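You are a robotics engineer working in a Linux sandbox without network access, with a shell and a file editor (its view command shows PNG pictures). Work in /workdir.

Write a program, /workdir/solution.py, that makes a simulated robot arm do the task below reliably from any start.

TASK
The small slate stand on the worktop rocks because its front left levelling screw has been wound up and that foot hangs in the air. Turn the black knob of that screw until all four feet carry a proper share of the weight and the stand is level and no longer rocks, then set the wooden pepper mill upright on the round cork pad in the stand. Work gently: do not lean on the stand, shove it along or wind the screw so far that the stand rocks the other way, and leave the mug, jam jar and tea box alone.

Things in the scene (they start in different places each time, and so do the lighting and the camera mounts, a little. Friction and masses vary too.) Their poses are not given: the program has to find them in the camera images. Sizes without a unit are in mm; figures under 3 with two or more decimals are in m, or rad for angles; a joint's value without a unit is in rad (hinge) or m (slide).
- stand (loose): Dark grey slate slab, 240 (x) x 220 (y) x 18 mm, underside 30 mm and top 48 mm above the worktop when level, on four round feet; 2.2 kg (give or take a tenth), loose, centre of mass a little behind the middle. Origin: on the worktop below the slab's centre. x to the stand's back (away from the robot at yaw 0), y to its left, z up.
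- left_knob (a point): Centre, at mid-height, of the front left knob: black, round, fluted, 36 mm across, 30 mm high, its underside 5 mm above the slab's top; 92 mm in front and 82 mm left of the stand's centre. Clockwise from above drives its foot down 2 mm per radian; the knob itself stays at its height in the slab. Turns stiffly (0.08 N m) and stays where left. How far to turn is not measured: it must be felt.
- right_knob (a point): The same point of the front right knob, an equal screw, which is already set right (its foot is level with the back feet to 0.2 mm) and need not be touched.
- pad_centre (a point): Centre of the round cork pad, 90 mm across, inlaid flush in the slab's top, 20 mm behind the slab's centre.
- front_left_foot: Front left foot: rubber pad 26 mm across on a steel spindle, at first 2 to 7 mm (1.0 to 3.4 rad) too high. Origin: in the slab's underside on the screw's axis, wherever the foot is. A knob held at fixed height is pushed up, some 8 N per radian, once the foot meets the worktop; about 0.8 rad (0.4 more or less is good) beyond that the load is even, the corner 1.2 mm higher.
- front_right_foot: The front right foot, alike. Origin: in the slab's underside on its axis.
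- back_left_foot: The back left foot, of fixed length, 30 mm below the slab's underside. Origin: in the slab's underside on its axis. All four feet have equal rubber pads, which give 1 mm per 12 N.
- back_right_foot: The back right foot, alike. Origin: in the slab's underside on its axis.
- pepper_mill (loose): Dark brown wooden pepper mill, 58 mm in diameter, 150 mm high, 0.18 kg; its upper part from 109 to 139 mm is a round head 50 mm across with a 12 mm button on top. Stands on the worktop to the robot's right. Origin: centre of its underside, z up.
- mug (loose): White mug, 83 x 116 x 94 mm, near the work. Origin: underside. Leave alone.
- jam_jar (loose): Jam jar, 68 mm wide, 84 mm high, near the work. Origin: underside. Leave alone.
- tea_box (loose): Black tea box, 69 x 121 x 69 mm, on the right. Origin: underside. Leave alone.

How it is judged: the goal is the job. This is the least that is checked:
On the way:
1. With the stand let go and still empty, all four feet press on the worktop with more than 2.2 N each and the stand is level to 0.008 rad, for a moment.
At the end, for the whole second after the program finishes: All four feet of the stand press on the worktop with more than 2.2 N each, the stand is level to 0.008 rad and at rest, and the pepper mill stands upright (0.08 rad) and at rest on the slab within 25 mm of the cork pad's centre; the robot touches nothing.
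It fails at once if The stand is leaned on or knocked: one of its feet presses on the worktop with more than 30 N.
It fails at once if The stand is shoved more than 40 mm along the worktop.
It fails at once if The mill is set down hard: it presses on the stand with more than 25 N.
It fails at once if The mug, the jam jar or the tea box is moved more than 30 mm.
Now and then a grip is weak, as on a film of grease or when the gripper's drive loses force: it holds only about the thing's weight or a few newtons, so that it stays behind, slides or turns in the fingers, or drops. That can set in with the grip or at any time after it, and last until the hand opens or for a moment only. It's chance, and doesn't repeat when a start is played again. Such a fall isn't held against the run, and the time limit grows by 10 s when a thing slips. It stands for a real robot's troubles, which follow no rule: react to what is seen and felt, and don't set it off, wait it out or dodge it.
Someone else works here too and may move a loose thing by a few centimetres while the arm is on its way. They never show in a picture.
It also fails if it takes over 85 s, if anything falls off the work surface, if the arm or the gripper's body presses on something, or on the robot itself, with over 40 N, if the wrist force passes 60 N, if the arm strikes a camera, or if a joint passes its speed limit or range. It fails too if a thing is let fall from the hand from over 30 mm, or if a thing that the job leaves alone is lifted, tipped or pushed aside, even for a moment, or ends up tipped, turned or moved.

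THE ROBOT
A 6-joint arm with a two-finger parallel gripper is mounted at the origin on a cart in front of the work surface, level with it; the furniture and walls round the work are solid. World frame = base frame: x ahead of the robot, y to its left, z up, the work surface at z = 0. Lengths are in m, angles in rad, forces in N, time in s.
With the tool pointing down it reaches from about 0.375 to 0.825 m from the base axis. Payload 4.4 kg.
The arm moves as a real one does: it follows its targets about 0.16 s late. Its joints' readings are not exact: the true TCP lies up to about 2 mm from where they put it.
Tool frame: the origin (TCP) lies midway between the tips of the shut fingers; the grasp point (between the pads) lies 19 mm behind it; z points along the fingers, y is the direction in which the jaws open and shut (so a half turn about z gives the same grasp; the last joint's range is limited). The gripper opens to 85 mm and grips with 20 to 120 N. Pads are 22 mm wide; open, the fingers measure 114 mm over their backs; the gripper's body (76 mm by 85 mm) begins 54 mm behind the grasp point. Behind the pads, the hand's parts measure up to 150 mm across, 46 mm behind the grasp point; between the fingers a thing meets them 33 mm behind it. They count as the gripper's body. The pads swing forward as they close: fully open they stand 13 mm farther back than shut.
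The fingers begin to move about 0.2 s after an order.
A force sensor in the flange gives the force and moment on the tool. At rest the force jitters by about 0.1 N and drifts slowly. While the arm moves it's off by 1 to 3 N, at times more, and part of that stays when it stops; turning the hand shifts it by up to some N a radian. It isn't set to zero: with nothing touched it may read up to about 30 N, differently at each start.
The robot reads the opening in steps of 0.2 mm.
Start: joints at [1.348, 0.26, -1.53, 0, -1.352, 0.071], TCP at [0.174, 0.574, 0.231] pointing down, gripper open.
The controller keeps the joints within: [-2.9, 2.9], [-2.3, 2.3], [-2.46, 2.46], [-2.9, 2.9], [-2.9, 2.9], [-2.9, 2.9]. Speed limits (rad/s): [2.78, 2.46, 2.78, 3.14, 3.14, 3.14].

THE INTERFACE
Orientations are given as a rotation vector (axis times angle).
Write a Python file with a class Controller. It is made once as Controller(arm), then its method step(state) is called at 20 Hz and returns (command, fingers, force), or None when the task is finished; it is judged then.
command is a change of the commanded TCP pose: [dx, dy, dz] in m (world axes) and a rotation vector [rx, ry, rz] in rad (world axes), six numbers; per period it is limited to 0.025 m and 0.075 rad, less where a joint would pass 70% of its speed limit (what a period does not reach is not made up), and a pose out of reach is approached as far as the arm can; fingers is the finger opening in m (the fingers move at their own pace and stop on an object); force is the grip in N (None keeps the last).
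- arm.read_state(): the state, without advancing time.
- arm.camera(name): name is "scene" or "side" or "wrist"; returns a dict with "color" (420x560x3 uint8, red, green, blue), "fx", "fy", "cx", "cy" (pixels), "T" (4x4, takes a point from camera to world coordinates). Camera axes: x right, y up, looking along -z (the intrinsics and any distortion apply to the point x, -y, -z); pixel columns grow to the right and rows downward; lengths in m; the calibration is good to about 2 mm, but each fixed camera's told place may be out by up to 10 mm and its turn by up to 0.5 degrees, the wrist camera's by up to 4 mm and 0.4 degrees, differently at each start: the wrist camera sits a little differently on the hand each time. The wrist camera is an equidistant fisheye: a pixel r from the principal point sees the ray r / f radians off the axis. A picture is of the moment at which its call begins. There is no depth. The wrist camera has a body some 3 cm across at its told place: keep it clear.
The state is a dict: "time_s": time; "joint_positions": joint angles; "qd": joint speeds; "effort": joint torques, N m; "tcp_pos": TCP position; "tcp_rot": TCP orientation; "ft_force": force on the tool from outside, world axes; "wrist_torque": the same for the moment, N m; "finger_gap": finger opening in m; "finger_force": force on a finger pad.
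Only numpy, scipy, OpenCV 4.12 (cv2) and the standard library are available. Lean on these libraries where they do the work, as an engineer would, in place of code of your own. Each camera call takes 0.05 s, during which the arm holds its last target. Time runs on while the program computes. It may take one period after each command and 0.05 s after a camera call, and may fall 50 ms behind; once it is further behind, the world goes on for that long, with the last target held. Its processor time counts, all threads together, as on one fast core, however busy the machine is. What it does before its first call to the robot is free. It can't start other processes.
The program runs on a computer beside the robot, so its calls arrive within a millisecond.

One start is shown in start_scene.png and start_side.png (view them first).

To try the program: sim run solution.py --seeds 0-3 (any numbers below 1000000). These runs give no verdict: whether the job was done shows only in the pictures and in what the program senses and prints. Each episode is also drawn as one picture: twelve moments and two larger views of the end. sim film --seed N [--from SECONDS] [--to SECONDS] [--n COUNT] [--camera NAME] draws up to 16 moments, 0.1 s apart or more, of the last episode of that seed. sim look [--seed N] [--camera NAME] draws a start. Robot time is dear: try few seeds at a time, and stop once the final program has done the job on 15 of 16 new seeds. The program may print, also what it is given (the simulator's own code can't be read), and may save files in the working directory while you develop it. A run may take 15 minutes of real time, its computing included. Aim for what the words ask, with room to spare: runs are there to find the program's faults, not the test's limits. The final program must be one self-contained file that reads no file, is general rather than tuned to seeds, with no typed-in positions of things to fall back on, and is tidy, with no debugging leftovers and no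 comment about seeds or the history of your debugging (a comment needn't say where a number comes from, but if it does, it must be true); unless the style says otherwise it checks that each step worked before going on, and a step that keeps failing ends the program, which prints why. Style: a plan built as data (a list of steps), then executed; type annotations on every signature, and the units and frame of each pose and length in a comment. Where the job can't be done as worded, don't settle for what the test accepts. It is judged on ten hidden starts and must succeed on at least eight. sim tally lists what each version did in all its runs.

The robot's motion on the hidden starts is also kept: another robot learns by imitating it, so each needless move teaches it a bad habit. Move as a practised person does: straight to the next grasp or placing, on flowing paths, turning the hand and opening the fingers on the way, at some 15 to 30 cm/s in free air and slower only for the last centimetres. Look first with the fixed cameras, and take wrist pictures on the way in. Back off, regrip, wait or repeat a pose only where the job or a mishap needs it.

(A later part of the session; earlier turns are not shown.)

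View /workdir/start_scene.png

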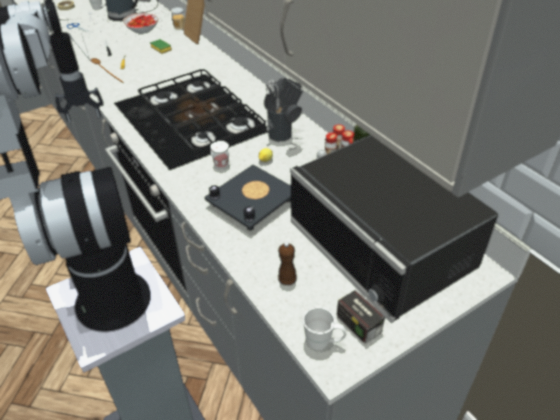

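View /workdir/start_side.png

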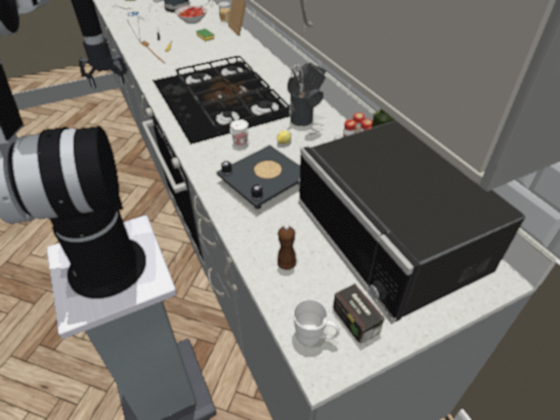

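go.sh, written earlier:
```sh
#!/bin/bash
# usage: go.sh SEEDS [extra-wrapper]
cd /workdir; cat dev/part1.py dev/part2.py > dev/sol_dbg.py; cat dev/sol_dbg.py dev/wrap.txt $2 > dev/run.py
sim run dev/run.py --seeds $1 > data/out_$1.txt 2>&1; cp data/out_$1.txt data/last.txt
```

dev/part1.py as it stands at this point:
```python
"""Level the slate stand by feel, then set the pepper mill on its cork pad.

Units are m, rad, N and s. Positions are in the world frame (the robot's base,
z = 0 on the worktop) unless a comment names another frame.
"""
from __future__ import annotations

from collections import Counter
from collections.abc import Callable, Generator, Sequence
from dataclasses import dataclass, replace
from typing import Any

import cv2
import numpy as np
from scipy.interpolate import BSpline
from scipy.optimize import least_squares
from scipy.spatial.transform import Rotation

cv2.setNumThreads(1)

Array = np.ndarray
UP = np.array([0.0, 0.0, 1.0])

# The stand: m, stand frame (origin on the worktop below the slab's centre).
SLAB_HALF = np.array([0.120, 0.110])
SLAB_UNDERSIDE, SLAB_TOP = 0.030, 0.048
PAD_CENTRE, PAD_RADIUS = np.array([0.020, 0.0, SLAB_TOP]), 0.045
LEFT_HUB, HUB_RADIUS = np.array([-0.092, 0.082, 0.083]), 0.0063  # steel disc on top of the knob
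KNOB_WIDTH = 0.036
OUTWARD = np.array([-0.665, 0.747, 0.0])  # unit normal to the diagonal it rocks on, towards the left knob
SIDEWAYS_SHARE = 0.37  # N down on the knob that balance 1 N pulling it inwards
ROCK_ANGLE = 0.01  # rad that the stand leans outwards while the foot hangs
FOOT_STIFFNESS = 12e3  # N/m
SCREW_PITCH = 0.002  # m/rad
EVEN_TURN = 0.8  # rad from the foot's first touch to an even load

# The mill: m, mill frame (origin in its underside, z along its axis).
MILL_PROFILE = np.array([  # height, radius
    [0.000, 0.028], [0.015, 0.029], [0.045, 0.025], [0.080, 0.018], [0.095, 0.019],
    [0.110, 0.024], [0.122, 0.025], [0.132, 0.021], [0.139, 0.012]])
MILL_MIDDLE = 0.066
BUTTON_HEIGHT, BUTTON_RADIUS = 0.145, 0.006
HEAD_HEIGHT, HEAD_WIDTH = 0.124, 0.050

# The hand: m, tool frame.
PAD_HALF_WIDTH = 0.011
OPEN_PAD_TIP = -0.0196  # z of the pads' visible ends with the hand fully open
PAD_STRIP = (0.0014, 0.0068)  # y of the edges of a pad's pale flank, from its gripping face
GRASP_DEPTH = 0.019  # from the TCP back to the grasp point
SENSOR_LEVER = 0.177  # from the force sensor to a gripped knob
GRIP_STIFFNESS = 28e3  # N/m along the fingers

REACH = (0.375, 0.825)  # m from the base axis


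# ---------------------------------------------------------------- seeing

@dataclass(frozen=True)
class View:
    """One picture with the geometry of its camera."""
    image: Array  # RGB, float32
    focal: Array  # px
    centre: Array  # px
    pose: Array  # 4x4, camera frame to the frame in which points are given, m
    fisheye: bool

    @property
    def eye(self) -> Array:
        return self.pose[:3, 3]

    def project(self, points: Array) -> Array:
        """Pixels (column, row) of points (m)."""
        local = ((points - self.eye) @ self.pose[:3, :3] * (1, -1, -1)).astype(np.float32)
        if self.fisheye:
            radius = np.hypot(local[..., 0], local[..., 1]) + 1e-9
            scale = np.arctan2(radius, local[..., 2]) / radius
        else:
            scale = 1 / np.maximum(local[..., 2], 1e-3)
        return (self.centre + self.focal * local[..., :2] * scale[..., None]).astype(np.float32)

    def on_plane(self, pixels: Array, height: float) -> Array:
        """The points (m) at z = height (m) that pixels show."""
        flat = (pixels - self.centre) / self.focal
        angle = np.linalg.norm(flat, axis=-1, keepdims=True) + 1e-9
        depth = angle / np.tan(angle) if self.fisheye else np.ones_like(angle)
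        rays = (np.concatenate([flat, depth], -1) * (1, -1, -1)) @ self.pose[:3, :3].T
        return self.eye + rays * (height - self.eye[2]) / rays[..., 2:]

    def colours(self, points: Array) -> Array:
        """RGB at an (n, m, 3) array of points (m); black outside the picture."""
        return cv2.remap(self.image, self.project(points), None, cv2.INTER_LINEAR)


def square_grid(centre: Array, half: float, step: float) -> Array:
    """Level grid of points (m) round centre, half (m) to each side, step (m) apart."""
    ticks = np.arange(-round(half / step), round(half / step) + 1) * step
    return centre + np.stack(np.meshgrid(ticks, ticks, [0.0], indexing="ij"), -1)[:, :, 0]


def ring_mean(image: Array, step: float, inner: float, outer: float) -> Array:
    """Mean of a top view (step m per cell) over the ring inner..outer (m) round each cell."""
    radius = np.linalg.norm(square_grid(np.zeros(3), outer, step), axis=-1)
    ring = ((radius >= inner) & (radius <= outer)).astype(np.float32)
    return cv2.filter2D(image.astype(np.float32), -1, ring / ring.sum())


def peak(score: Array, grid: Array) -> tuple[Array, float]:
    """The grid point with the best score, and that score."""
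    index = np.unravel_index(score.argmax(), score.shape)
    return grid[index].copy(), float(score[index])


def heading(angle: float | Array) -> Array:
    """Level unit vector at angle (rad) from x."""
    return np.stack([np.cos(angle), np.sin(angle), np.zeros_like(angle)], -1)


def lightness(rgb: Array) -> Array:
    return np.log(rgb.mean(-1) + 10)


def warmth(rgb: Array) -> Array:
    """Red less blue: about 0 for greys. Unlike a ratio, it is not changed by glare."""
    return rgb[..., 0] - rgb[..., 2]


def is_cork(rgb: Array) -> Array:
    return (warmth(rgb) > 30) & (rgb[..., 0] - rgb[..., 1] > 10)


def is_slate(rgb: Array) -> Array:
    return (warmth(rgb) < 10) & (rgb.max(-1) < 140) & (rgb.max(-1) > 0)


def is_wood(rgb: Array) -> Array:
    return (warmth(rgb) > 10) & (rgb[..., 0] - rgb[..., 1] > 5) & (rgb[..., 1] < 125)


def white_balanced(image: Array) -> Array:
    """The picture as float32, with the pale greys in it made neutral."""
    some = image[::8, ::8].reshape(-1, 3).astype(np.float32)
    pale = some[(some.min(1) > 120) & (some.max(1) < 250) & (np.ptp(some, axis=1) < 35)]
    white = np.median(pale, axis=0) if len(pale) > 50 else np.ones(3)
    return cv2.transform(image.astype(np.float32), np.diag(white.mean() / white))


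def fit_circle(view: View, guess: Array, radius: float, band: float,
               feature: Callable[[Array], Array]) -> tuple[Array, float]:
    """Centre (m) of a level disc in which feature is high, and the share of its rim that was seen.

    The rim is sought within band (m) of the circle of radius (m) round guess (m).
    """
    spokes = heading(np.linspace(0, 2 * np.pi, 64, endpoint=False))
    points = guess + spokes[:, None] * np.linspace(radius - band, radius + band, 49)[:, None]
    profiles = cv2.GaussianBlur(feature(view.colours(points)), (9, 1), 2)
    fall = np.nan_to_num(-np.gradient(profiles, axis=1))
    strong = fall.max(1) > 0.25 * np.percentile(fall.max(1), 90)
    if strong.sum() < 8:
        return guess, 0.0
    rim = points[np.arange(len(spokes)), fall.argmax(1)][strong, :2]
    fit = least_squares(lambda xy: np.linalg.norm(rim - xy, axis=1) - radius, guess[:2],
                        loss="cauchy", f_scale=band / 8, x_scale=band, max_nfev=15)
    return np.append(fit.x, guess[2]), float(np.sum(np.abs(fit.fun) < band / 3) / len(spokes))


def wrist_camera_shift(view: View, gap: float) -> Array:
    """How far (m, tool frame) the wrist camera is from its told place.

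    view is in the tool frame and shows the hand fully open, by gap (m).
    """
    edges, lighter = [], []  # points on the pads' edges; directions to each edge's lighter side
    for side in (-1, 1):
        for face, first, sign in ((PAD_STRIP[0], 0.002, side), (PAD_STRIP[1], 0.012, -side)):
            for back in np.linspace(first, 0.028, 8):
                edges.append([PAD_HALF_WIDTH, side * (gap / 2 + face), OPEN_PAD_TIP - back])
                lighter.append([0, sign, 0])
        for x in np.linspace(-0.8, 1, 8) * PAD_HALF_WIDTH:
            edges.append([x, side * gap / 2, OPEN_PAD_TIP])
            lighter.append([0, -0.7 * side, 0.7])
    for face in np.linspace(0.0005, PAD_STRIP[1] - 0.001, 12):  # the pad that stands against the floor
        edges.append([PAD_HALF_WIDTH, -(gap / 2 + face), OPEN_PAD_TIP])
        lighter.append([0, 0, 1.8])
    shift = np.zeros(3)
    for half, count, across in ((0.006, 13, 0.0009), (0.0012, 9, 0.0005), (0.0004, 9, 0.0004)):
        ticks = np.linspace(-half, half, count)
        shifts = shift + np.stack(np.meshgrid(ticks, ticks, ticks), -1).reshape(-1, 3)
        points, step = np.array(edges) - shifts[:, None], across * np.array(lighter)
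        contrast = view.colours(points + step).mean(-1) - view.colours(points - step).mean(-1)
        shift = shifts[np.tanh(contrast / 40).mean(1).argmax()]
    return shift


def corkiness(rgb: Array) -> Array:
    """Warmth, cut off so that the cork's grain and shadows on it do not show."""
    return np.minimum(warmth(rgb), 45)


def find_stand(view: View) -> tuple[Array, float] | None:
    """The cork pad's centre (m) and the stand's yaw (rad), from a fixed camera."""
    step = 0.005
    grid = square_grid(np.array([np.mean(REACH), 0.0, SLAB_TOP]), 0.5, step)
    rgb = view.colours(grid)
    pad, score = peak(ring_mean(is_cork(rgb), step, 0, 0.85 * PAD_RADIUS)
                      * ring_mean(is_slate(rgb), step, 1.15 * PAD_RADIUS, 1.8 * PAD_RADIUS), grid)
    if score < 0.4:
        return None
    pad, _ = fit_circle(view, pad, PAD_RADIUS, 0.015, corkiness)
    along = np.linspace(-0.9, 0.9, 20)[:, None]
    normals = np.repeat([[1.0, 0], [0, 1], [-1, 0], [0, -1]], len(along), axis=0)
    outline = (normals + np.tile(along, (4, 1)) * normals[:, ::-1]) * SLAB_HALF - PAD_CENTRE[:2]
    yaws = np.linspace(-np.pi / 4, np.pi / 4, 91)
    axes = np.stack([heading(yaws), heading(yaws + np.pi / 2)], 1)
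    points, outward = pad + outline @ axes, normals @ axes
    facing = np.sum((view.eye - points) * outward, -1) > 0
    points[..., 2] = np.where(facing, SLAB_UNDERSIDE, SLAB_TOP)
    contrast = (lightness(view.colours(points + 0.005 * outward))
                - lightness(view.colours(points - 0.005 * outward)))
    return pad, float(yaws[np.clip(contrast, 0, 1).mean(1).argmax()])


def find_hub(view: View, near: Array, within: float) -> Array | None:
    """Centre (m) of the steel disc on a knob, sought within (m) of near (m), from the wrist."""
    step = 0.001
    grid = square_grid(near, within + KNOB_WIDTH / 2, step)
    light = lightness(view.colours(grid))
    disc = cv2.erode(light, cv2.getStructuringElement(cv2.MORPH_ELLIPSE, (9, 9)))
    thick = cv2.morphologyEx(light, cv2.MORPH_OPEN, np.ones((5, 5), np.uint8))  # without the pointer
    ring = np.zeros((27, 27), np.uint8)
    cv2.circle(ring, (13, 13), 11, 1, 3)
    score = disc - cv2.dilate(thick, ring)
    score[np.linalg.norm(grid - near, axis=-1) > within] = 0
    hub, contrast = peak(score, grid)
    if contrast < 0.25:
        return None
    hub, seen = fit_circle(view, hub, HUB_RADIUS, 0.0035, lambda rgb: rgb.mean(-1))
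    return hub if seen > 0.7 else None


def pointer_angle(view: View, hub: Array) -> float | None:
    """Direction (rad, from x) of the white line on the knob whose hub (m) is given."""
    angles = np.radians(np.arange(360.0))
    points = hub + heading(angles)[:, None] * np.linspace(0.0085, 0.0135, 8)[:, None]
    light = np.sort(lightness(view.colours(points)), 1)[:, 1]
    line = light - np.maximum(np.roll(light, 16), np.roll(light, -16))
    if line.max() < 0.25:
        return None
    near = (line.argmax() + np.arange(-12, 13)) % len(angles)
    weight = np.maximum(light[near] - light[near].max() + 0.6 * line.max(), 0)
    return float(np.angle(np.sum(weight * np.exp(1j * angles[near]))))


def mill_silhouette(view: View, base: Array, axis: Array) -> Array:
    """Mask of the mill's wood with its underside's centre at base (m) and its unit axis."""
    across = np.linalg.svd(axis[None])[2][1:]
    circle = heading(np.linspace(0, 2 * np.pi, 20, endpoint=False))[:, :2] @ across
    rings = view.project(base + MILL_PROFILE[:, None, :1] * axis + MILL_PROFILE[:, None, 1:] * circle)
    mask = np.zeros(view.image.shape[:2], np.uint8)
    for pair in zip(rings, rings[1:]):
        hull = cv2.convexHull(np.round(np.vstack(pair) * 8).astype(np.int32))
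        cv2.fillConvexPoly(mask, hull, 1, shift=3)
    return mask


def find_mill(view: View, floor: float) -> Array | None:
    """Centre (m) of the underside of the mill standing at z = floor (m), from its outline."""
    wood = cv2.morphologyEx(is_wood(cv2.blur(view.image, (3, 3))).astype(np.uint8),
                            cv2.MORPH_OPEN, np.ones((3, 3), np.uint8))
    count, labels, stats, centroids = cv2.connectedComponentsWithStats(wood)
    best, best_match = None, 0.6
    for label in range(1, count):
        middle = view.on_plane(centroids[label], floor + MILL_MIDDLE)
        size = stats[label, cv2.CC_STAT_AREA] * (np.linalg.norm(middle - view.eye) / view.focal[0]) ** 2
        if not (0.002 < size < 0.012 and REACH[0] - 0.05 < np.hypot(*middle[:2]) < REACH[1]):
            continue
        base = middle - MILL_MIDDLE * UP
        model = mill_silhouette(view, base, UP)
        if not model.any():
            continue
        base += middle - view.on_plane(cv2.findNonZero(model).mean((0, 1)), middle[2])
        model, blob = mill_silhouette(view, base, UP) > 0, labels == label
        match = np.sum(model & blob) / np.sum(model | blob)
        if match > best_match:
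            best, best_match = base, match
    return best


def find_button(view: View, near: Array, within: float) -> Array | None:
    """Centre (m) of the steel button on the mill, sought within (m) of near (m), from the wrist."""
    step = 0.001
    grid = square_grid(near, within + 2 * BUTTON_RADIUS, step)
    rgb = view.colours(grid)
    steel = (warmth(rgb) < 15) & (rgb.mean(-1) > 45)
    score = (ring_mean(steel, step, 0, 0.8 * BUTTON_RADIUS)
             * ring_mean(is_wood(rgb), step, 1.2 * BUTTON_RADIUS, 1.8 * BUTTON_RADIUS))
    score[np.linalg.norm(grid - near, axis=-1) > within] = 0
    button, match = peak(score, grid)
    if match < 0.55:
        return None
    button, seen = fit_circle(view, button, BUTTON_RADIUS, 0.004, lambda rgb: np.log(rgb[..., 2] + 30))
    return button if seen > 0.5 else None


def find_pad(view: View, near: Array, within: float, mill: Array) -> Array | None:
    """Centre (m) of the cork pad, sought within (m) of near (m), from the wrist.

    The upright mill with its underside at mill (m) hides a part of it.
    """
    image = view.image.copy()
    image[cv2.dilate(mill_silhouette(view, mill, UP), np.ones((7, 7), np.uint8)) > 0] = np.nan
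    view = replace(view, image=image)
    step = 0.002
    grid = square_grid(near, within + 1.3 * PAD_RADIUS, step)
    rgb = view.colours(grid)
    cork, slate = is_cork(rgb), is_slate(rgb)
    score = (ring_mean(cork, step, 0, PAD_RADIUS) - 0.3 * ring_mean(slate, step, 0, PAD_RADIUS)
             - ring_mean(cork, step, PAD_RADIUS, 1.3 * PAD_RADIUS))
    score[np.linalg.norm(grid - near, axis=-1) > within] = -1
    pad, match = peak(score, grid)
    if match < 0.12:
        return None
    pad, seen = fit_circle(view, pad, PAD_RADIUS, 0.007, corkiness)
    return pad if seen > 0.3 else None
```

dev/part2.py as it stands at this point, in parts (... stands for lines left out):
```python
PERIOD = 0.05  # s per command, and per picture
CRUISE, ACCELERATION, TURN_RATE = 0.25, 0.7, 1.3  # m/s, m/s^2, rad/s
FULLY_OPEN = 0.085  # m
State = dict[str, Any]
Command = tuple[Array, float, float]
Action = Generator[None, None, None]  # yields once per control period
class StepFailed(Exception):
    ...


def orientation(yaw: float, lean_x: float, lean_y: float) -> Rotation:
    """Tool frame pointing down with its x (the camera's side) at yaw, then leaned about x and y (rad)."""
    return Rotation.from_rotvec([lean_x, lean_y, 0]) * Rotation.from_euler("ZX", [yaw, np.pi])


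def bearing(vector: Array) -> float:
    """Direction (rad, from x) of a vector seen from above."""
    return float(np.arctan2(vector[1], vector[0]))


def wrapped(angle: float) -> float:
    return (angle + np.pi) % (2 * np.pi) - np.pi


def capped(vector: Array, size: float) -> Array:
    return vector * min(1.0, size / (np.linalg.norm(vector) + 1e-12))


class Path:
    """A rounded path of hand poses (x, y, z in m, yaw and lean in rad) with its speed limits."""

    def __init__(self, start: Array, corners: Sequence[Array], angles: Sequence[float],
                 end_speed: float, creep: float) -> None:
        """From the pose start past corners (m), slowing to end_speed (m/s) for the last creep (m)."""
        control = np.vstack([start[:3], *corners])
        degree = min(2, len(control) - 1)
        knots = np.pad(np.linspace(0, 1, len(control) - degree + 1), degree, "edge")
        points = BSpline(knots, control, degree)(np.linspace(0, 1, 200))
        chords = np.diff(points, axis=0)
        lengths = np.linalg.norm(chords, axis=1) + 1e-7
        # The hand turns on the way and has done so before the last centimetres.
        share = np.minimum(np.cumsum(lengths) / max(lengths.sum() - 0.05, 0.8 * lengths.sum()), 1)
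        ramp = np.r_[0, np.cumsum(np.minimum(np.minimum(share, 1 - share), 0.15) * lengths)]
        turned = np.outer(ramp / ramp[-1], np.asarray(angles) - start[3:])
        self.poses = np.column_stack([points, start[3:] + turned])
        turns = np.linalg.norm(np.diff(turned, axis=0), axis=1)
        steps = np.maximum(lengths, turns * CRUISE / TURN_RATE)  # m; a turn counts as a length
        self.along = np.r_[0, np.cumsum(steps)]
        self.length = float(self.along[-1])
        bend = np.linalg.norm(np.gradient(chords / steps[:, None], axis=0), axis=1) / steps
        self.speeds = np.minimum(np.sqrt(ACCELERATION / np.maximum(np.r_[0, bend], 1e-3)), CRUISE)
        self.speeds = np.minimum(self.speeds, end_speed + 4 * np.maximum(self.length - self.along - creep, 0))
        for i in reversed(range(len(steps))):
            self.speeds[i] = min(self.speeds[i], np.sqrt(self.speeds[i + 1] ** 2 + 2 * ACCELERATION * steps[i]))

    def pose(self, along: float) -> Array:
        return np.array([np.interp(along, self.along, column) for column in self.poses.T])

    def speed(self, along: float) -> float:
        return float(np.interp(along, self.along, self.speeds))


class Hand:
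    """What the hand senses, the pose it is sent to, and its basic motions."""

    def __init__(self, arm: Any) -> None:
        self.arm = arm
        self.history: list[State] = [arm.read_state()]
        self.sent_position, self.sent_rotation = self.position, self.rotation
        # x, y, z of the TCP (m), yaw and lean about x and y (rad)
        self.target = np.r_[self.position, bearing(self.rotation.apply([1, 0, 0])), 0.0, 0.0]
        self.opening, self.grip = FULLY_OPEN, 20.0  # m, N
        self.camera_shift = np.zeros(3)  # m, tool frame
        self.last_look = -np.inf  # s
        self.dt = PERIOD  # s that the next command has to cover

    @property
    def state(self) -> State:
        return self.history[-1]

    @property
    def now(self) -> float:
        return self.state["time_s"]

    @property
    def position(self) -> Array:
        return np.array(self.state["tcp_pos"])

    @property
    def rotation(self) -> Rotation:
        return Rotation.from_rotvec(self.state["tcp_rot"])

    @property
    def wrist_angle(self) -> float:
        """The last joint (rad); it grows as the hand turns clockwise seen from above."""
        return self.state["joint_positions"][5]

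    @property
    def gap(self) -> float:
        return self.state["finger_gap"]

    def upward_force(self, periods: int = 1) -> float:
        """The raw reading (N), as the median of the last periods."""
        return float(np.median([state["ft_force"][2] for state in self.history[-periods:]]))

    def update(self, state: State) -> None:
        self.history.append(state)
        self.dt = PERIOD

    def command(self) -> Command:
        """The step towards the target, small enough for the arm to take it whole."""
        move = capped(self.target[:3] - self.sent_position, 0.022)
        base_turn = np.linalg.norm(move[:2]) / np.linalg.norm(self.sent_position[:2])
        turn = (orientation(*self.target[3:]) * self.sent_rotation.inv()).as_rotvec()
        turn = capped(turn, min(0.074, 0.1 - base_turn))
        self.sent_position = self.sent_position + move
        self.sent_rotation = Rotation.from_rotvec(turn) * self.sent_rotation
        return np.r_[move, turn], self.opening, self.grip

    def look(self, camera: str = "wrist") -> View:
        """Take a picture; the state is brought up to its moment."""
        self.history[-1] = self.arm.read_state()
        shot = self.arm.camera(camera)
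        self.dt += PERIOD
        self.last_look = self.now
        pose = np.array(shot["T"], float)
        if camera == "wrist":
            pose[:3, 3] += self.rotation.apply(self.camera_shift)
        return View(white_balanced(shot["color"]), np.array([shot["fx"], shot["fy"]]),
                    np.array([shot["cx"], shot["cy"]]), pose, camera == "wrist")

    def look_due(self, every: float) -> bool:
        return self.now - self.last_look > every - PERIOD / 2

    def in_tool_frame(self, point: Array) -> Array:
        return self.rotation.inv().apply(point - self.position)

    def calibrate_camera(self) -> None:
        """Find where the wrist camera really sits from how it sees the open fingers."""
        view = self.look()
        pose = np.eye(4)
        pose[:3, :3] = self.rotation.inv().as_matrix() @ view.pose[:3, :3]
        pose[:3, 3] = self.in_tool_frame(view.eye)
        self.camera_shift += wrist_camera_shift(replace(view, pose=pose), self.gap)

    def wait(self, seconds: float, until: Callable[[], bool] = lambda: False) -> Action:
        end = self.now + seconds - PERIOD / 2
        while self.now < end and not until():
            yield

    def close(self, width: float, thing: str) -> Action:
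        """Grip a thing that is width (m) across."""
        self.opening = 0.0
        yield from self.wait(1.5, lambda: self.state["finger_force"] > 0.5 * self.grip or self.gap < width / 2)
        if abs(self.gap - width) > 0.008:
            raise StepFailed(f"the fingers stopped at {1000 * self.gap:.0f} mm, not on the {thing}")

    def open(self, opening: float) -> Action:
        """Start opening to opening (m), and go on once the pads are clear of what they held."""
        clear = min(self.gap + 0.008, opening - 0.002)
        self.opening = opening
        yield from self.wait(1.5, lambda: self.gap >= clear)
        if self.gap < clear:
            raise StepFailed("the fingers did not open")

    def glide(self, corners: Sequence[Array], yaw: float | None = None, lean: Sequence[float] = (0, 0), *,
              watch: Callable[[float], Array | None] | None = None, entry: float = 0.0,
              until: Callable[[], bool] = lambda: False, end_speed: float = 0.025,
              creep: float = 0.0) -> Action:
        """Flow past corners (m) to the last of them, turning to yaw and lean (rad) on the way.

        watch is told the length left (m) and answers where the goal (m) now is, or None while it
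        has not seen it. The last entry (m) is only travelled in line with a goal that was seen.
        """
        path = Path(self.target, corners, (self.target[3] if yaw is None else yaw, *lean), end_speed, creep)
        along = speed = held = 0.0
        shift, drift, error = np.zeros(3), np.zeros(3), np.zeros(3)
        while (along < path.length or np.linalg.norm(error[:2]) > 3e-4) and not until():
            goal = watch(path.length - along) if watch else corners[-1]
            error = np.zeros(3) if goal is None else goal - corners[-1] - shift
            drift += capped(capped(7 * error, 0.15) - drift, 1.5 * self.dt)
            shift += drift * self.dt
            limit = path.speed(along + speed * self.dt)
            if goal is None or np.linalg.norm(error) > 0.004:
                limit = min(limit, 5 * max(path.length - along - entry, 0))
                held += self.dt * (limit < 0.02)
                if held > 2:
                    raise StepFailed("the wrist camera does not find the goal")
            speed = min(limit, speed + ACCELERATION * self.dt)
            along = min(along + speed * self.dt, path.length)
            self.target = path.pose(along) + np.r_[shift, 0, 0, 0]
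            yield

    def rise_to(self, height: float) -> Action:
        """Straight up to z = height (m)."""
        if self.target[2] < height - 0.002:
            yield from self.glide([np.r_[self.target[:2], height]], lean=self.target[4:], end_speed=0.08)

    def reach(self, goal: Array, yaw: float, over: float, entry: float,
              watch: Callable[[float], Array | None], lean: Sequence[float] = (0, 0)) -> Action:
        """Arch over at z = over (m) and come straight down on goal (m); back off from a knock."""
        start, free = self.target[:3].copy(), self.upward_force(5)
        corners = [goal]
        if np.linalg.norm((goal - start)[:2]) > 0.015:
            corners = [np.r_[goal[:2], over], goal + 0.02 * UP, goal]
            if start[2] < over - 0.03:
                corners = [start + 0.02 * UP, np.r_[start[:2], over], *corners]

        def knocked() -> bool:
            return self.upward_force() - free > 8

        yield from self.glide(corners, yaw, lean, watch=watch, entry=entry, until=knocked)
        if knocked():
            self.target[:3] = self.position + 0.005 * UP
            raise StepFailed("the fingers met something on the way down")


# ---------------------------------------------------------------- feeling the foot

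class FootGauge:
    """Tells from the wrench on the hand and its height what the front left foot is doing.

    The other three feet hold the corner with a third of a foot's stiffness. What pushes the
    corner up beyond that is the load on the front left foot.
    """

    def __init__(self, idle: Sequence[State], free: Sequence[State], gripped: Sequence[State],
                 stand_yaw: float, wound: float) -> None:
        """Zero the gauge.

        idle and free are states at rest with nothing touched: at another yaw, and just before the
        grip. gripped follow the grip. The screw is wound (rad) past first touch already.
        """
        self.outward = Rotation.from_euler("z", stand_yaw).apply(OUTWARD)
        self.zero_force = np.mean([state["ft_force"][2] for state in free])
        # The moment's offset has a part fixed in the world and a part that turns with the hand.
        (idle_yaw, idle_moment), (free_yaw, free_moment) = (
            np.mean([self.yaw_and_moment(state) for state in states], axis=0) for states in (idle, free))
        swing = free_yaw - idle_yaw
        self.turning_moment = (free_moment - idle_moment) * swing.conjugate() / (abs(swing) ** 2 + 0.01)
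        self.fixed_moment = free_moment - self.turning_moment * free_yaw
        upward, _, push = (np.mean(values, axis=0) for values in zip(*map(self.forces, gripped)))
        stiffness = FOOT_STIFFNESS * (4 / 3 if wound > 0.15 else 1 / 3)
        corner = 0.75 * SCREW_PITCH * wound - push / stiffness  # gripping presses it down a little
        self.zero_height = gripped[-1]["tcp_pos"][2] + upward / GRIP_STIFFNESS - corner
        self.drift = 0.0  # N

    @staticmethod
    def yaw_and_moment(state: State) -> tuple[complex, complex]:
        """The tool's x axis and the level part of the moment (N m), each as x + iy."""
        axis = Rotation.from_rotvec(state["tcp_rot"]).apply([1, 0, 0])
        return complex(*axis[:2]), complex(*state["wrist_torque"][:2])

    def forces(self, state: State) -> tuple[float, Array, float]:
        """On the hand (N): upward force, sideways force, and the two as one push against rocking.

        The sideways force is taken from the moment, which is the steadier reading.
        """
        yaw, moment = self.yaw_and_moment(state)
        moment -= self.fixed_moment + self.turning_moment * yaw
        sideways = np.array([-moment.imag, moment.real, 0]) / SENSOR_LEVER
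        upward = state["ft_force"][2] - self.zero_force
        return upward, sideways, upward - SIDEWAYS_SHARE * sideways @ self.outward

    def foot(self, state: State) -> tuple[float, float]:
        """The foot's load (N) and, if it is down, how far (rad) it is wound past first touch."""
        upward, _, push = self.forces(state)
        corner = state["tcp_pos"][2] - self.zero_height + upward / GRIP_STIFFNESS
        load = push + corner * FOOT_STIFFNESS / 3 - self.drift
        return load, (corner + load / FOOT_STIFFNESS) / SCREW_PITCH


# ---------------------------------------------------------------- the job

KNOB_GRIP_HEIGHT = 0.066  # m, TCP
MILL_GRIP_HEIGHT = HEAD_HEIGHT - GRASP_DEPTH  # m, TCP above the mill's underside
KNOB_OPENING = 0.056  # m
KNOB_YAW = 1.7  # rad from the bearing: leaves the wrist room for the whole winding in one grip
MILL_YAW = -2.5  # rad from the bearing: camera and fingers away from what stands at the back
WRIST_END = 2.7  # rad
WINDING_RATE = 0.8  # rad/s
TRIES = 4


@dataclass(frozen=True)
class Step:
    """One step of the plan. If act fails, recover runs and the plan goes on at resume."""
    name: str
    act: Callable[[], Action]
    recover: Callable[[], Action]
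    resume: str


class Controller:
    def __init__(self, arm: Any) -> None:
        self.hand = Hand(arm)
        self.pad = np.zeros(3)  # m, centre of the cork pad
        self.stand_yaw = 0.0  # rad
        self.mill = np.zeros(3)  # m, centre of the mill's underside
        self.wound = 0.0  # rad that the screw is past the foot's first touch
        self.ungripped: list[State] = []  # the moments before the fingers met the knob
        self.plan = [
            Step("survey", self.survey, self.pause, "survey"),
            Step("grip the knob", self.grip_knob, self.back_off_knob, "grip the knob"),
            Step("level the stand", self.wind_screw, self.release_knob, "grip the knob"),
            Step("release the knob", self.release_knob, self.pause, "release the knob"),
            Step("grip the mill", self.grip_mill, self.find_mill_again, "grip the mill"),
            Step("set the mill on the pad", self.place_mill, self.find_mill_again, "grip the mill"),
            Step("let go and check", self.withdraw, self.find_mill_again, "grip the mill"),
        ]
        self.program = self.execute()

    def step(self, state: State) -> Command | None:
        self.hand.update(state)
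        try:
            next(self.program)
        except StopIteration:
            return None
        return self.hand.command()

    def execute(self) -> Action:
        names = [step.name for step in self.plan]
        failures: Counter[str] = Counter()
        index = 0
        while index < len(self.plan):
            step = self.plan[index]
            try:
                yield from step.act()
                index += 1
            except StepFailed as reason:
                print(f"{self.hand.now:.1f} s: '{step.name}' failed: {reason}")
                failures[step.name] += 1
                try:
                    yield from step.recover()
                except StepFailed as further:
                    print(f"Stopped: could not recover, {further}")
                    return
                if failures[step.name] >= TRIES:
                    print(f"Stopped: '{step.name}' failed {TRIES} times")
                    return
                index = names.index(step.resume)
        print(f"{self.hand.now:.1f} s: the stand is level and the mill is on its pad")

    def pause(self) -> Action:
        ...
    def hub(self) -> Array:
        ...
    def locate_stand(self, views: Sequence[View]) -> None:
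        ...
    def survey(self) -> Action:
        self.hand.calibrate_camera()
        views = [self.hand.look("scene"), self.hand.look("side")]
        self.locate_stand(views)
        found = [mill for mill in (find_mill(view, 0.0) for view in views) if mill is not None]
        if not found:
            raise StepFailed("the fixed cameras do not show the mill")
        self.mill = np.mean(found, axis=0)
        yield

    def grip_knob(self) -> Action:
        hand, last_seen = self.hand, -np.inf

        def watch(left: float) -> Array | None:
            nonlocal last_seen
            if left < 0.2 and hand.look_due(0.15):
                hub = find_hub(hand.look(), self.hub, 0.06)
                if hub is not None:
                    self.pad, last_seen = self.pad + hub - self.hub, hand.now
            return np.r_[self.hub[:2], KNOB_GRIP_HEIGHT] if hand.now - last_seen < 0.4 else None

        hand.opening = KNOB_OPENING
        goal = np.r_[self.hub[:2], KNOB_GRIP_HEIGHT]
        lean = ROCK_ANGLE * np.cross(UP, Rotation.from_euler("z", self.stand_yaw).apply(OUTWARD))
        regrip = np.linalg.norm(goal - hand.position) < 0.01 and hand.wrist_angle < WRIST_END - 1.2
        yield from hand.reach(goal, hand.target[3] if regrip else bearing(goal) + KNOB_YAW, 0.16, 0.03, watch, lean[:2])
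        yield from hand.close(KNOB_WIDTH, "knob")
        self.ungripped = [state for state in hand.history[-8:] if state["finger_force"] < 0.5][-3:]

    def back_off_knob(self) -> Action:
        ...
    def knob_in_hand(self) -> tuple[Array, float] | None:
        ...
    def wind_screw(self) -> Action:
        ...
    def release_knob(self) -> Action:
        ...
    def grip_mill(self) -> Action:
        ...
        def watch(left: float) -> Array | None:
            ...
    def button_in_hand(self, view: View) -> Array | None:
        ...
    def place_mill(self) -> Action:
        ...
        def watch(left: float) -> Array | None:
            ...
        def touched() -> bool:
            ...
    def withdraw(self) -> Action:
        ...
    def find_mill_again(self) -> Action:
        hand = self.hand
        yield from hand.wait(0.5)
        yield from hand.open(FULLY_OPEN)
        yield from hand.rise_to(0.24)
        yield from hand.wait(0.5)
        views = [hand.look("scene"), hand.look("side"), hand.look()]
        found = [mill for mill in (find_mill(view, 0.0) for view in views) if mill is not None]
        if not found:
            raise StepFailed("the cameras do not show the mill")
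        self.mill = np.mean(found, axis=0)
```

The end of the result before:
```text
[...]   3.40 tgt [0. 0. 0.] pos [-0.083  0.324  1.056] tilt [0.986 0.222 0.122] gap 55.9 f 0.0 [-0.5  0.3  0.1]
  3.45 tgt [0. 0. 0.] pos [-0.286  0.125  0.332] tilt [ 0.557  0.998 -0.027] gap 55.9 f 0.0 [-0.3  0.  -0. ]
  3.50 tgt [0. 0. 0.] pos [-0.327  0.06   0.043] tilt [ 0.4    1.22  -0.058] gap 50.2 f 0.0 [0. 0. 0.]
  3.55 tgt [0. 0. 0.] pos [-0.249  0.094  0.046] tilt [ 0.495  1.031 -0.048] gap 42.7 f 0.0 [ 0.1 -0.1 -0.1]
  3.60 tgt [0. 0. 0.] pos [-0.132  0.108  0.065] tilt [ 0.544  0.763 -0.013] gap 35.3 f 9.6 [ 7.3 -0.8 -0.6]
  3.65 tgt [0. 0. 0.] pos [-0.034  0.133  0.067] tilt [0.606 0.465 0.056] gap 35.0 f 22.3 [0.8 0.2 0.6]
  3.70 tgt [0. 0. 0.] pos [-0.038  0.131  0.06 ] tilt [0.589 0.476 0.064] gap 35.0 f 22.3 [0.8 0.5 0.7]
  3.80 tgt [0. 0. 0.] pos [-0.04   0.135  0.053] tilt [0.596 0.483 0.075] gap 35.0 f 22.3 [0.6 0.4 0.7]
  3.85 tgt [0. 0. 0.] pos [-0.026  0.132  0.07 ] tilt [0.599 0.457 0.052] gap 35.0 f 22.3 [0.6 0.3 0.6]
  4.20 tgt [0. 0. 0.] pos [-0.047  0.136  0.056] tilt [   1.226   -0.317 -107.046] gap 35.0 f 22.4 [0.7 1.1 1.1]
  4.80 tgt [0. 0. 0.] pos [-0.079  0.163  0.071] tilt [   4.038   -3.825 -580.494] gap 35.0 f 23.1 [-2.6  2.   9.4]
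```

```bash
cd /workdir; python3 - <<'E'
s=open('dev/part1.py').read()
def rep(a,b):
    global s
    assert s.count(a)>=1,a
    s=s.replace(a,b)
rep("import least_squares","import least_squares, minimize")
rep("MILL_MIDDLE = 0.066\n","MILL_MIDDLE, MILL_RADIUS = 0.066, 0.029\nLYING_SLOPE = -0.04  # rad; lying, the head is a little lower than the foot\n")
a=s.index("def mill_silhouette"); b=s.index("def find_button")
s=s[:a]+'''@dataclass(frozen=True)
class MillPose:
    base: Array  # m, centre of the underside
    axis: Array  # unit vector towards the head

    @property
    def upright(self) -> bool:
        return bool(self.axis[2] > 0.9)

    def at(self, height: float) -> Array:
        """The point (m) on its axis, height (m) from the underside."""
        return self.base + height * self.axis


def resting_mill(floor: float, x: float, y: float, direction: float | None = None) -> MillPose:
    """The mill on z = floor with its middle over x, y (m): standing, or lying towards direction (rad)."""
    if direction is None:
        return MillPose(np.array([x, y, floor]), UP)
    level = heading(direction)
    return MillPose(np.array([x, y, floor + MILL_RADIUS]) - MILL_MIDDLE * level,
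                    np.cos(LYING_SLOPE) * level + np.sin(LYING_SLOPE) * UP)


def mill_silhouette(view: View, mill: MillPose) -> Array:
    """Mask (uint8) of the pixels that the mill's wood would cover."""
    across = np.linalg.svd(mill.axis[None])[2][1:]
    circle = heading(np.linspace(0, 2 * np.pi, 20, endpoint=False))[:, :2] @ across
    rings = view.project(mill.at(MILL_PROFILE[:, None, :1]) + MILL_PROFILE[:, None, 1:] * circle)
    mask = np.zeros(view.image.shape[:2], np.uint8)
    for pair in zip(rings, rings[1:]):
        hull = cv2.convexHull(np.round(np.vstack(pair) * 8).astype(np.int32))
        cv2.fillConvexPoly(mask, hull, 1, shift=3)
    return mask


def fit_mill(view: View, blob: Array, floor: float, guess: Sequence[float]) -> tuple[float, MillPose]:
    """The resting pose near guess (x, y in m; direction in rad if lying) that best covers blob."""
    blob_area = cv2.countNonZero(blob)

    def misfit(place: Array) -> float:
        model = mill_silhouette(view, resting_mill(floor, *place))
        both = cv2.countNonZero(model & blob)
        return 1 - both / (cv2.countNonZero(model) + blob_area - both)

    if misfit(guess) > 0.6:
        return 0.0, resting_mill(floor, *guess)
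    simplex = guess + np.vstack([np.zeros(3), np.diag([0.006, 0.006, 0.12])])[:len(guess) + 1, :len(guess)]
    fit = minimize(misfit, guess, method="Nelder-Mead",
                   options={"initial_simplex": simplex, "maxfev": 15 * len(guess)})
    return 1 - fit.fun, resting_mill(floor, *fit.x)


def find_mill(view: View, floor: float, may_lie: bool = False) -> tuple[float, MillPose | None]:
    """The mill resting on z = floor (m), from its outline, and how well (0 to 1) that fits."""
    wood = cv2.morphologyEx(is_wood(cv2.blur(view.image, (3, 3))).astype(np.uint8),
                            cv2.MORPH_OPEN, np.ones((3, 3), np.uint8))
    count, labels, stats, centroids = cv2.connectedComponentsWithStats(wood)
    fits: list[tuple[float, MillPose | None]] = [(0.6, None)]
    for label in range(1, count):
        middle = view.on_plane(centroids[label], floor + MILL_MIDDLE)
        area = stats[label, cv2.CC_STAT_AREA] * (np.linalg.norm(middle - view.eye) / view.focal[0]) ** 2
        if not (0.002 < area < 0.012 and REACH[0] - 0.05 < np.hypot(*middle[:2]) < REACH[1]):
            continue
        blob = (labels == label).astype(np.uint8)
        guesses = [middle[:2]]
        if may_lie:
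            points = view.on_plane(cv2.findNonZero(blob)[::3, 0], floor + MILL_RADIUS)[:, :2]
            direction = bearing(np.linalg.eigh(np.cov(points.T))[1][:, 1])
            guesses += [np.append(points.mean(0), direction + flip) for flip in (0, np.pi)]
        fits += [fit_mill(view, blob, floor, guess) for guess in guesses]
    return max(fits, key=lambda fit: fit[0])


'''+s[b:]
rep("within: float, mill: Array)","within: float, mill: MillPose)")
rep("The upright mill with its underside at mill (m) hides a part of it.","The mill hides a part of it.")
rep("mill_silhouette(view, mill, UP)","mill_silhouette(view, mill)")
rep("def lightness(",'''def bearing(vector: Array) -> float:
    """Direction (rad, from x) of a vector seen from above."""
    return float(np.arctan2(vector[1], vector[0]))


def lightness(''')
open('dev/part1.py','w').write(s)

s=open('dev/part2.py').read()
a=s.index("def bearing"); b=s.index("def wrapped"); s=s[:a]+s[b:]
rep("end_speed: float, creep: float) -> None:","end_speed: float, creep: float, braking: float) -> None:")
rep('''"""From the pose start past corners (m), slowing to end_speed (m/s) for the last creep (m)."""''','''"""From the pose start past corners (m) to the yaw and lean in angles (rad).

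        The last creep (m) is taken at end_speed (m/s); before it the speed falls by braking (1/s).
        """''')
rep("end_speed + 4 * np.max","end_speed + braking * np.max")
rep("creep: float = 0.0) -> Action:","creep: float = 0.0, braking: float = 4.0) -> Action:")
rep("end_speed, creep)","end_speed, creep, braking)")
rep("entry=entry, until=knocked)","entry=entry, until=knocked, braking=3.0)")
rep("lean = ROCK_ANGLE * np.cross(UP, Rotation.from_euler(\"z\", self.stand_yaw).apply(OUTWARD))",
    "outward = Rotation.from_euler(\"z\", self.stand_yaw).apply(OUTWARD)\n        lean = ROCK_ANGLE * (1 - self.wound / EVEN_TURN) * np.cross(UP, outward)")
rep("    resume: str\n","    resume: str\n    needed: Callable[[], bool] = lambda: True\n")
rep("        self.mill = np.zeros(3)  # m, centre of the mill's underside\n","        self.mill = MillPose(np.zeros(3), UP)\n        self.hold: Hold | None = None\n")
a=s.index('            Step("grip the mill"'); b=s.index("        ]\n        self.program")
s=s[:a]+'''            Step("stand the mill up", self.stand_mill_up, self.retrieve_mill, "stand the mill up",
                 needed=lambda: not self.mill.upright),
            Step("grip the mill", self.grip_mill, self.retrieve_mill, "stand the mill up",
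                 needed=lambda: not self.mill_on_pad()),
            Step("set the mill on the pad", self.place_mill, self.retrieve_mill, "stand the mill up",
                 needed=lambda: self.hold is not None),
            Step("withdraw and check", self.withdraw, self.retrieve_mill, "stand the mill up"),
'''+s[b:]
rep("                yield from step.act()\n","                if step.needed():\n                    yield from step.act()\n")
rep('''        found = [mill for mill in (find_mill(view, 0.0) for view in views) if mill is not None]
        if not found:
            raise StepFailed("the fixed cameras do not show the mill")
        self.mill = np.mean(found, axis=0)''','''        found = [mill.base for _, mill in (find_mill(view, 0.0) for view in views) if mill is not None]
        if not found:
            raise StepFailed("the fixed cameras do not show the mill")
        self.mill = MillPose(np.mean(found, axis=0), UP)''')
rep("class Controller:",'''@dataclass
class Hold:
    """How the mill sits in the fingers."""
    button: Array  # m, tool frame: where the button appeared when it was gripped
    gap: float  # m, when it was gripped
    hang: float  # m from the TCP down to its underside, when it was gripped
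    slide: float = 0.0  # m that it has slid down since


class Controller:''')
rep("TRIES = 4\n","OVERRUN = 0.005  # m that a set-down may go on past the expected touch\nTRIES = 4\n")
a=s.index("    # The mill\n")
s=s[:a]+'''    # The mill

    def outside_slab(self, point: Array) -> float:
        """How far (m) a point lies outside the slab's outline; negative within it."""
        local = Rotation.from_euler("z", -self.stand_yaw).apply(point - self.pad) + PAD_CENTRE
        return float(np.max(np.abs(local[:2]) - SLAB_HALF))

    def floor_under(self, point: Array) -> float:
        return SLAB_TOP if self.outside_slab(point) < 0 else 0.0

    def mill_on_pad(self) -> bool:
        return self.mill.upright and np.linalg.norm(self.mill.base - self.pad) < PAD_RADIUS - MILL_RADIUS

    def see_standing_mill(self, view: View, base: Array, within: float) -> bool:
        """Look for the mill standing within (m) of base (m), and note where it is."""
        button = find_button(view, base + BUTTON_HEIGHT * UP, within)
        if button is not None:
            self.mill = MillPose(button - BUTTON_HEIGHT * UP, UP)
        return button is not None

    def grip_mill(self) -> Action:
        hand, last_seen = self.hand, -np.inf

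        def watch(left: float) -> Array | None:
            nonlocal last_seen
            if left < 0.4:
                hand.opening = FULLY_OPEN
            if left < 0.22 and hand.look_due(0.15) and self.see_standing_mill(hand.look(), self.mill.base, 0.06):
                last_seen = hand.now
            return self.mill.at(MILL_GRIP_HEIGHT) if hand.now - last_seen < 0.4 else None

        goal = self.mill.at(MILL_GRIP_HEIGHT)
        yield from hand.reach(goal, bearing(goal) + MILL_YAW, goal[2] + 0.115, 0.055, watch)
        yield from hand.close(HEAD_WIDTH, "mill")
        button = self.button_in_hand(hand.look())
        if button is None:
            raise StepFailed("the mill's button is not seen between the fingers")
        self.hold = Hold(button, hand.gap, hand.position[2] - self.mill.base[2])

    def button_in_hand(self, view: View) -> Array | None:
        """Where (m, tool frame) the gripped mill's button appears."""
        button = find_button(view, self.hand.position + (BUTTON_HEIGHT - MILL_GRIP_HEIGHT) * UP, 0.02)
        return None if button is None else self.hand.in_tool_frame(button)

    def watch_hold(self) -> View | None:
        """If a picture is due, take it and note how far the mill has slid."""
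        if not self.hand.look_due(0.2):
            return None
        view = self.hand.look()
        button = self.button_in_hand(view)
        if button is not None:
            eye = self.hand.in_tool_frame(view.eye) - button
            self.hold.slide = float(np.linalg.norm(button - self.hold.button) * abs(eye[2] / eye[0]))
        print('DBG carry', round(self.hand.now, 2), self.hand.position.round(4), None if button is None else (button * 1000).round(1), self.hand.gap, round(self.hand.state['finger_force'], 1))
        return view

    def mill_lost(self) -> bool:
        return self.hand.gap < 0.6 * HEAD_WIDTH

    def lower_mill(self, corners: Sequence[Array], spot: Array,
                   watch: Callable[[float], Array | None]) -> Generator[None, None, bool]:
        """Carry the mill past corners (m) and down until it is felt to stand on spot (m), if it is.

        watch is as for Hand.glide, but answers with the spot.
        """
        hand, hold = self.hand, self.hold
        free: float | None = None

        def hand_goal(place: Array) -> Array:
            return place + (hold.hang + (hold.slide if hold.slide > 0.002 else 0) - OVERRUN) * UP

        def follow(left: float) -> Array | None:
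            nonlocal free
            if free is None and left < 0.03:
                free = hand.upward_force(8)
            place = watch(left)
            return None if place is None else hand_goal(place)

        def touched() -> bool:
            return free is not None and hand.upward_force() - free > 3.5

        yield from hand.glide([*corners, hand_goal(spot)], bearing(spot) + MILL_YAW, watch=follow,
                              entry=OVERRUN + 0.01, until=lambda: touched() or self.mill_lost(),
                              end_speed=0.005, creep=OVERRUN + 0.002)
        if touched():
            print('DBG touch', hand.position[2] - hold.hang - spot[2])
            hand.target[2] = hand.position[2] + 0.0005
        return touched()

    def place_mill(self) -> Action:
        hand, hold, seen_pad = self.hand, self.hold, False

        def watch(left: float) -> Array | None:
            nonlocal seen_pad
            view = self.watch_hold()
            if (hold.slide > 0.003 or abs(hand.gap - hold.gap) > 0.002
                    or hand.state["finger_force"] < 0.3 * hand.grip):
                raise StepFailed("the mill slips in the fingers")
            if view is not None and left < 0.12:
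                pad = find_pad(view, self.pad, 0.06, MillPose(hand.position - hold.hang * UP, UP))
                if pad is not None:
                    self.pad, seen_pad = pad, True
            return self.pad if seen_pad else None

        # Over the knobs, and in from the side of the stand before going towards its back.
        start, over = hand.target[:3].copy(), hold.hang + LEFT_HUB[2] + 0.025
        beside = np.r_[min(start[0], self.pad[0]), self.pad[1] + np.clip(start[1] - self.pad[1], -0.1, 0.1), over]
        corners = [start + 0.005 * UP, np.r_[start[:2], over - 0.015], beside, np.r_[self.pad[:2], over - 0.01]]
        if not (yield from self.lower_mill(corners, self.pad, watch)):
            raise StepFailed("the mill was not felt to touch the pad")
        self.hold, self.mill = None, MillPose(np.r_[hand.position[:2], SLAB_TOP], UP)

    def withdraw(self) -> Action:
        hand = self.hand
        yield from hand.open(FULLY_OPEN)
        yield from hand.rise_to(SLAB_TOP + BUTTON_HEIGHT + 0.03)
        view = hand.look()
        if not self.see_standing_mill(view, self.mill.base, 0.02):
            raise StepFailed("the mill does not stand where it was set")
        pad = find_pad(view, self.pad, 0.06, self.mill)
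        self.pad = self.pad if pad is None else pad
        print('DBG final', self.mill.base, pad)
        if not self.mill_on_pad():
            raise StepFailed("the mill is not wholly on the pad")

    # Mishaps with the mill

    def put_mill_down(self) -> Action:
        """Set a slipping mill on the worktop below it, or on the pad if the stand is in the way."""
        spot, corners = np.r_[self.hand.target[:2], 0.0], []
        if self.outside_slab(spot) < MILL_RADIUS + 0.015:
            spot, corners = self.pad, [np.r_[self.pad[:2], self.hand.target[2]]]

        def watch(left: float) -> Array:
            self.watch_hold()
            return spot

        yield from self.lower_mill(corners, spot, watch)

    def sight_mill(self) -> MillPose | None:
        """The mill, standing or lying: from the wrist if that shows it well, else from a fixed camera."""
        best_match, best = 0.0, None
        for camera in ("wrist", "side", "scene"):
            view = self.hand.look(camera)
            for floor in (SLAB_TOP, 0.0):
                match, mill = find_mill(view, floor, may_lie=True)
                if mill is not None and match > best_match and self.floor_under(mill.at(MILL_MIDDLE)) == floor:
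                    best_match, best = match, mill
            if best_match > 0.8:
                break
        print('DBG sight', round(self.hand.now, 2), camera, best_match, best)
        return best

    def locate_resting_mill(self) -> Action:
        """Look until two sightings agree, as a fallen mill may roll for a while."""
        last, end = None, self.hand.now + 8
        while self.hand.now < end:
            mill = self.sight_mill()
            if mill and last and np.linalg.norm(mill.at(HEAD_HEIGHT) - last.at(HEAD_HEIGHT)) < 0.005:
                self.mill = mill
                return
            last = mill
            yield
            yield from self.hand.wait(0.25)
        raise StepFailed("the mill is not seen at rest, standing or lying flat")

    def retrieve_mill(self) -> Action:
        """Get rid of a bad grip and find the mill again."""
        hand = self.hand
        if self.hold is not None and not self.mill_lost():
            yield from self.put_mill_down()
        self.hold = None
        yield from hand.open(FULLY_OPEN)
        yield from hand.wait(0.3)
        below = np.r_[hand.position[:2], self.floor_under(hand.position)]
        if not self.see_standing_mill(hand.look(), below, 0.02):
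            yield from hand.rise_to(below[2] + 0.2)
            yield from self.locate_resting_mill()

    def stand_mill_up(self) -> Action:
        """Pinch the fallen mill's head lightly and swing it up about the rim of its foot."""
        hand = self.hand

        def grasp_pose() -> tuple[Array, float]:
            """TCP (m) and yaw (rad), with the camera over the mill's foot if the wrist allows."""
            goal = self.mill.at(HEAD_HEIGHT) - (GRASP_DEPTH - 0.003) * UP
            turn = wrapped(bearing(-self.mill.axis) - bearing(goal))
            return goal, bearing(goal) + (turn if abs(turn) < WRIST_END - 0.2 else wrapped(turn + np.pi))

        hand.opening = HEAD_WIDTH + 0.02
        goal, yaw = grasp_pose()
        yield from hand.glide([np.r_[goal[:2], goal[2] + 0.19]], yaw, end_speed=0.08)
        yield from self.locate_resting_mill()
        if self.mill.upright:
            return
        goal, yaw = grasp_pose()
        yield from hand.reach(goal, yaw, goal[2] + 0.1, 0.0, lambda left: goal)
        yield from hand.close(HEAD_WIDTH, "fallen mill")
        yield from hand.wait(0.15)
        hand.opening = hand.gap
        while hand.state["finger_force"] > PINCH and hand.opening < HEAD_WIDTH + 0.005:
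            hand.opening += 0.0002 + 4e-5 * (hand.state["finger_force"] - PINCH)
            yield from hand.wait(0.3)
        print('DBG pinch', hand.state["finger_force"], hand.gap)
        rim = self.mill.base - MILL_RADIUS * UP
        hinge = np.cross(heading(bearing(self.mill.axis)), UP)
        swing = Rotation.from_rotvec(np.outer(np.linspace(0, np.pi / 2 - LYING_SLOPE, 9)[1:], hinge))
        head = self.mill.at(HEAD_HEIGHT)
        arc = rim + swing.apply(head - rim) + goal - head
        yield from hand.glide(list(arc), end_speed=0.1, creep=np.inf)
        yield from hand.wait(0.2)
        print('DBG arc', hand.state["finger_force"], hand.gap)
        yield from hand.open(FULLY_OPEN)
        yield from hand.wait(0.3)
        if not self.see_standing_mill(hand.look(), np.r_[arc[-1, :2], rim[2]], 0.02):
            raise StepFailed("the mill did not stay standing")
'''
rep("TRIES = 4\n","PINCH = 5.0  # N on a pad: holds the mill's head but lets it swivel\nTRIES = 4\n")
open('dev/part2.py','w').write(s)
E
cat > dev/x2.txt <<'E'

_C2 = Controller
class Controller(_C2):
    # fault injection: skip the knob, knock the mill over, then run the recovery
    def __init__(self, arm):
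        super().__init__(arm)
        self.plan[1:4] = [Step("topple", self.topple, self.retrieve_mill, "stand the mill up")]
    def topple(self):
        hand = self.hand
        d = heading(1.57 + 0.3 * np.sin(1e4 * self.mill.base[0]))
        p = self.mill.base - 0.06 * d + 0.115 * UP
        hand.opening = 0.0
        yield from hand.glide([p + 0.12 * UP, p], bearing(p) - 1.0)
        yield from hand.glide([p + 0.1 * d], end_speed=0.08, creep=np.inf)
        raise StepFailed("toppled on purpose")
E
dev/go.sh 8-9 dev/x2.txt; grep -v 'DBG carry' data/last.txt
```

```text
seed 8: ran (23.45 s)
  peaks (forces smoothed over 0.04 s; joint_speed as a share of its limit): {'wrist_N': 11.61, 'joint_speed': 0.42}; upsets: ['pepper_mill was moved 16 mm at 3.9 s']
  printed:
    6.0 s: 'topple' failed: toppled on purpose
    DBG sight 7.2 wrist 0.9581942736694186 MillPose(base=array([ 0.46577688, -0.20246644,  0.029     ]), axis=array([ 0.05842145,  0.99749075, -0.03998933]))
    DBG sight 7.55 wrist 0.9514890428919274 MillPose(base=array([ 0.46580465, -0.20265231,  0.029     ]), axis=array([ 0.05683239,  0.99758254, -0.03998933]))
    DBG sight 8.45 wrist 0.9439049137556168 MillPose(base=array([ 0.46490273, -0.20312336,  0.029     ]), axis=array([ 0.05026625,  0.99793495, -0.03998933]))
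    DBG sight 8.8 wrist 0.9416201117318436 MillPose(base=array([ 0.46466782, -0.20368929,  0.029     ]), axis=array([ 0.0504906 ,  0.99792362, -0.03998933]))
    DBG pinch 3.8210959068965167 0.04848
    DBG arc 2.513879750695196 0.04848
    DBG touch -0.0006136828866557115
    DBG final [0.55551344 0.18560148 0.048     ] [0.5561921  0.18441045 0.048     ]
    22.1 s: the stand is level and the mill is on its pad
    LOG /workdir/data/r_1799216013134860004
seed 9: stopped at 15.89 s: the force at the wrist passed 60 N (15.89 s)
  peaks (forces smoothed over 0.04 s; joint_speed as a share of its limit): {'wrist_N': 64.08, 'joint_speed': 0.24}; upsets: ['pepper_mill was moved 22 mm at 3.6 s']
  printed:
    5.7 s: 'topple' failed: toppled on purpose
    DBG sight 6.95 wrist 0.9410129709697344 MillPose(base=array([ 0.48397536, -0.14897895,  0.029     ]), axis=array([-0.32445749,  0.9450546 , -0.03998933]))
    DBG sight 7.3 wrist 0.9347645198868364 MillPose(base=array([ 0.48438683, -0.1490017 ,  0.029     ]), axis=array([-0.3276414 ,  0.94395549, -0.03998933]))
    DBG sight 8.05 wrist 0.9347635726795096 MillPose(base=array([ 0.48357385, -0.14877593,  0.029     ]), axis=array([-0.33182898,  0.94249158, -0.03998933]))
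    DBG sight 8.4 wrist 0.9367767428732713 MillPose(base=array([ 0.48367045, -0.14923047,  0.029     ]), axis=array([-0.33127726,  0.94268565, -0.03998933]))
    9.2 s: 'stand the mill up' failed: the fingers met something on the way down
    DBG sight 10.7 wrist 0.93704823235642 MillPose(base=array([ 0.48867773, -0.14759791,  0.029     ]), axis=array([-0.34573139,  0.93748102, -0.03998933]))
    DBG sight 11.05 wrist 0.9331005586592179 MillPose(base=array([ 0.48912709, -0.14736043,  0.029     ]), axis=array([-0.35024167,  0.93580533, -0.03998933]))
    DBG sight 11.15 wrist 0.9350958175968667 MillPose(base=array([ 0.48894977, -0.14781647,  0.029     ]), axis=array([-0.34618073,  0.93731518, -0.03998933]))
    DBG sight 11.5 wrist 0.9325591157128865 MillPose(base=array([ 0.48892426, -0.14778646,  0.029     ]), axis=array([-0.34735923,  0.93687908, -0.03998933]))
    12.4 s: 'stand the mill up' failed: the fingers met something on the way down
    DBG sight 13.95 wrist 0.9377264796671587 MillPose(base=array([ 0.49264023, -0.14639045,  0.029     ]), axis=array([-0.34547767,  0.93757455, -0.03998933]))
    DBG sight 14.3 wrist 0.933589306029579 MillPose(base=array([ 0.49280658, -0.14653208,  0.029     ]), axis=array([-0.3493758 ,  0.93612895, -0.03998933]))
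    DBG sight 14.4 wrist 0.9345288926843154 MillPose(base=array([ 0.49276   , -0.14647802,  0.029     ]), axis=array([-0.35152414,  0.93532435, -0.03998933]))
    DBG sight 14.75 wrist 0.9345328719723184 MillPose(base=array([ 0.49266024, -0.14633151,  0.029     ]), axis=array([-0.34771912,  0.93674557, -0.03998933]))
    15.8 s: 'stand the mill up' failed: the fingers met something on the way down
seed 8 drawn, picture: /workdir/pics/film_25_8.png
seed 9 drawn, picture: /workdir/pics/film_25_9.png
2 run
```

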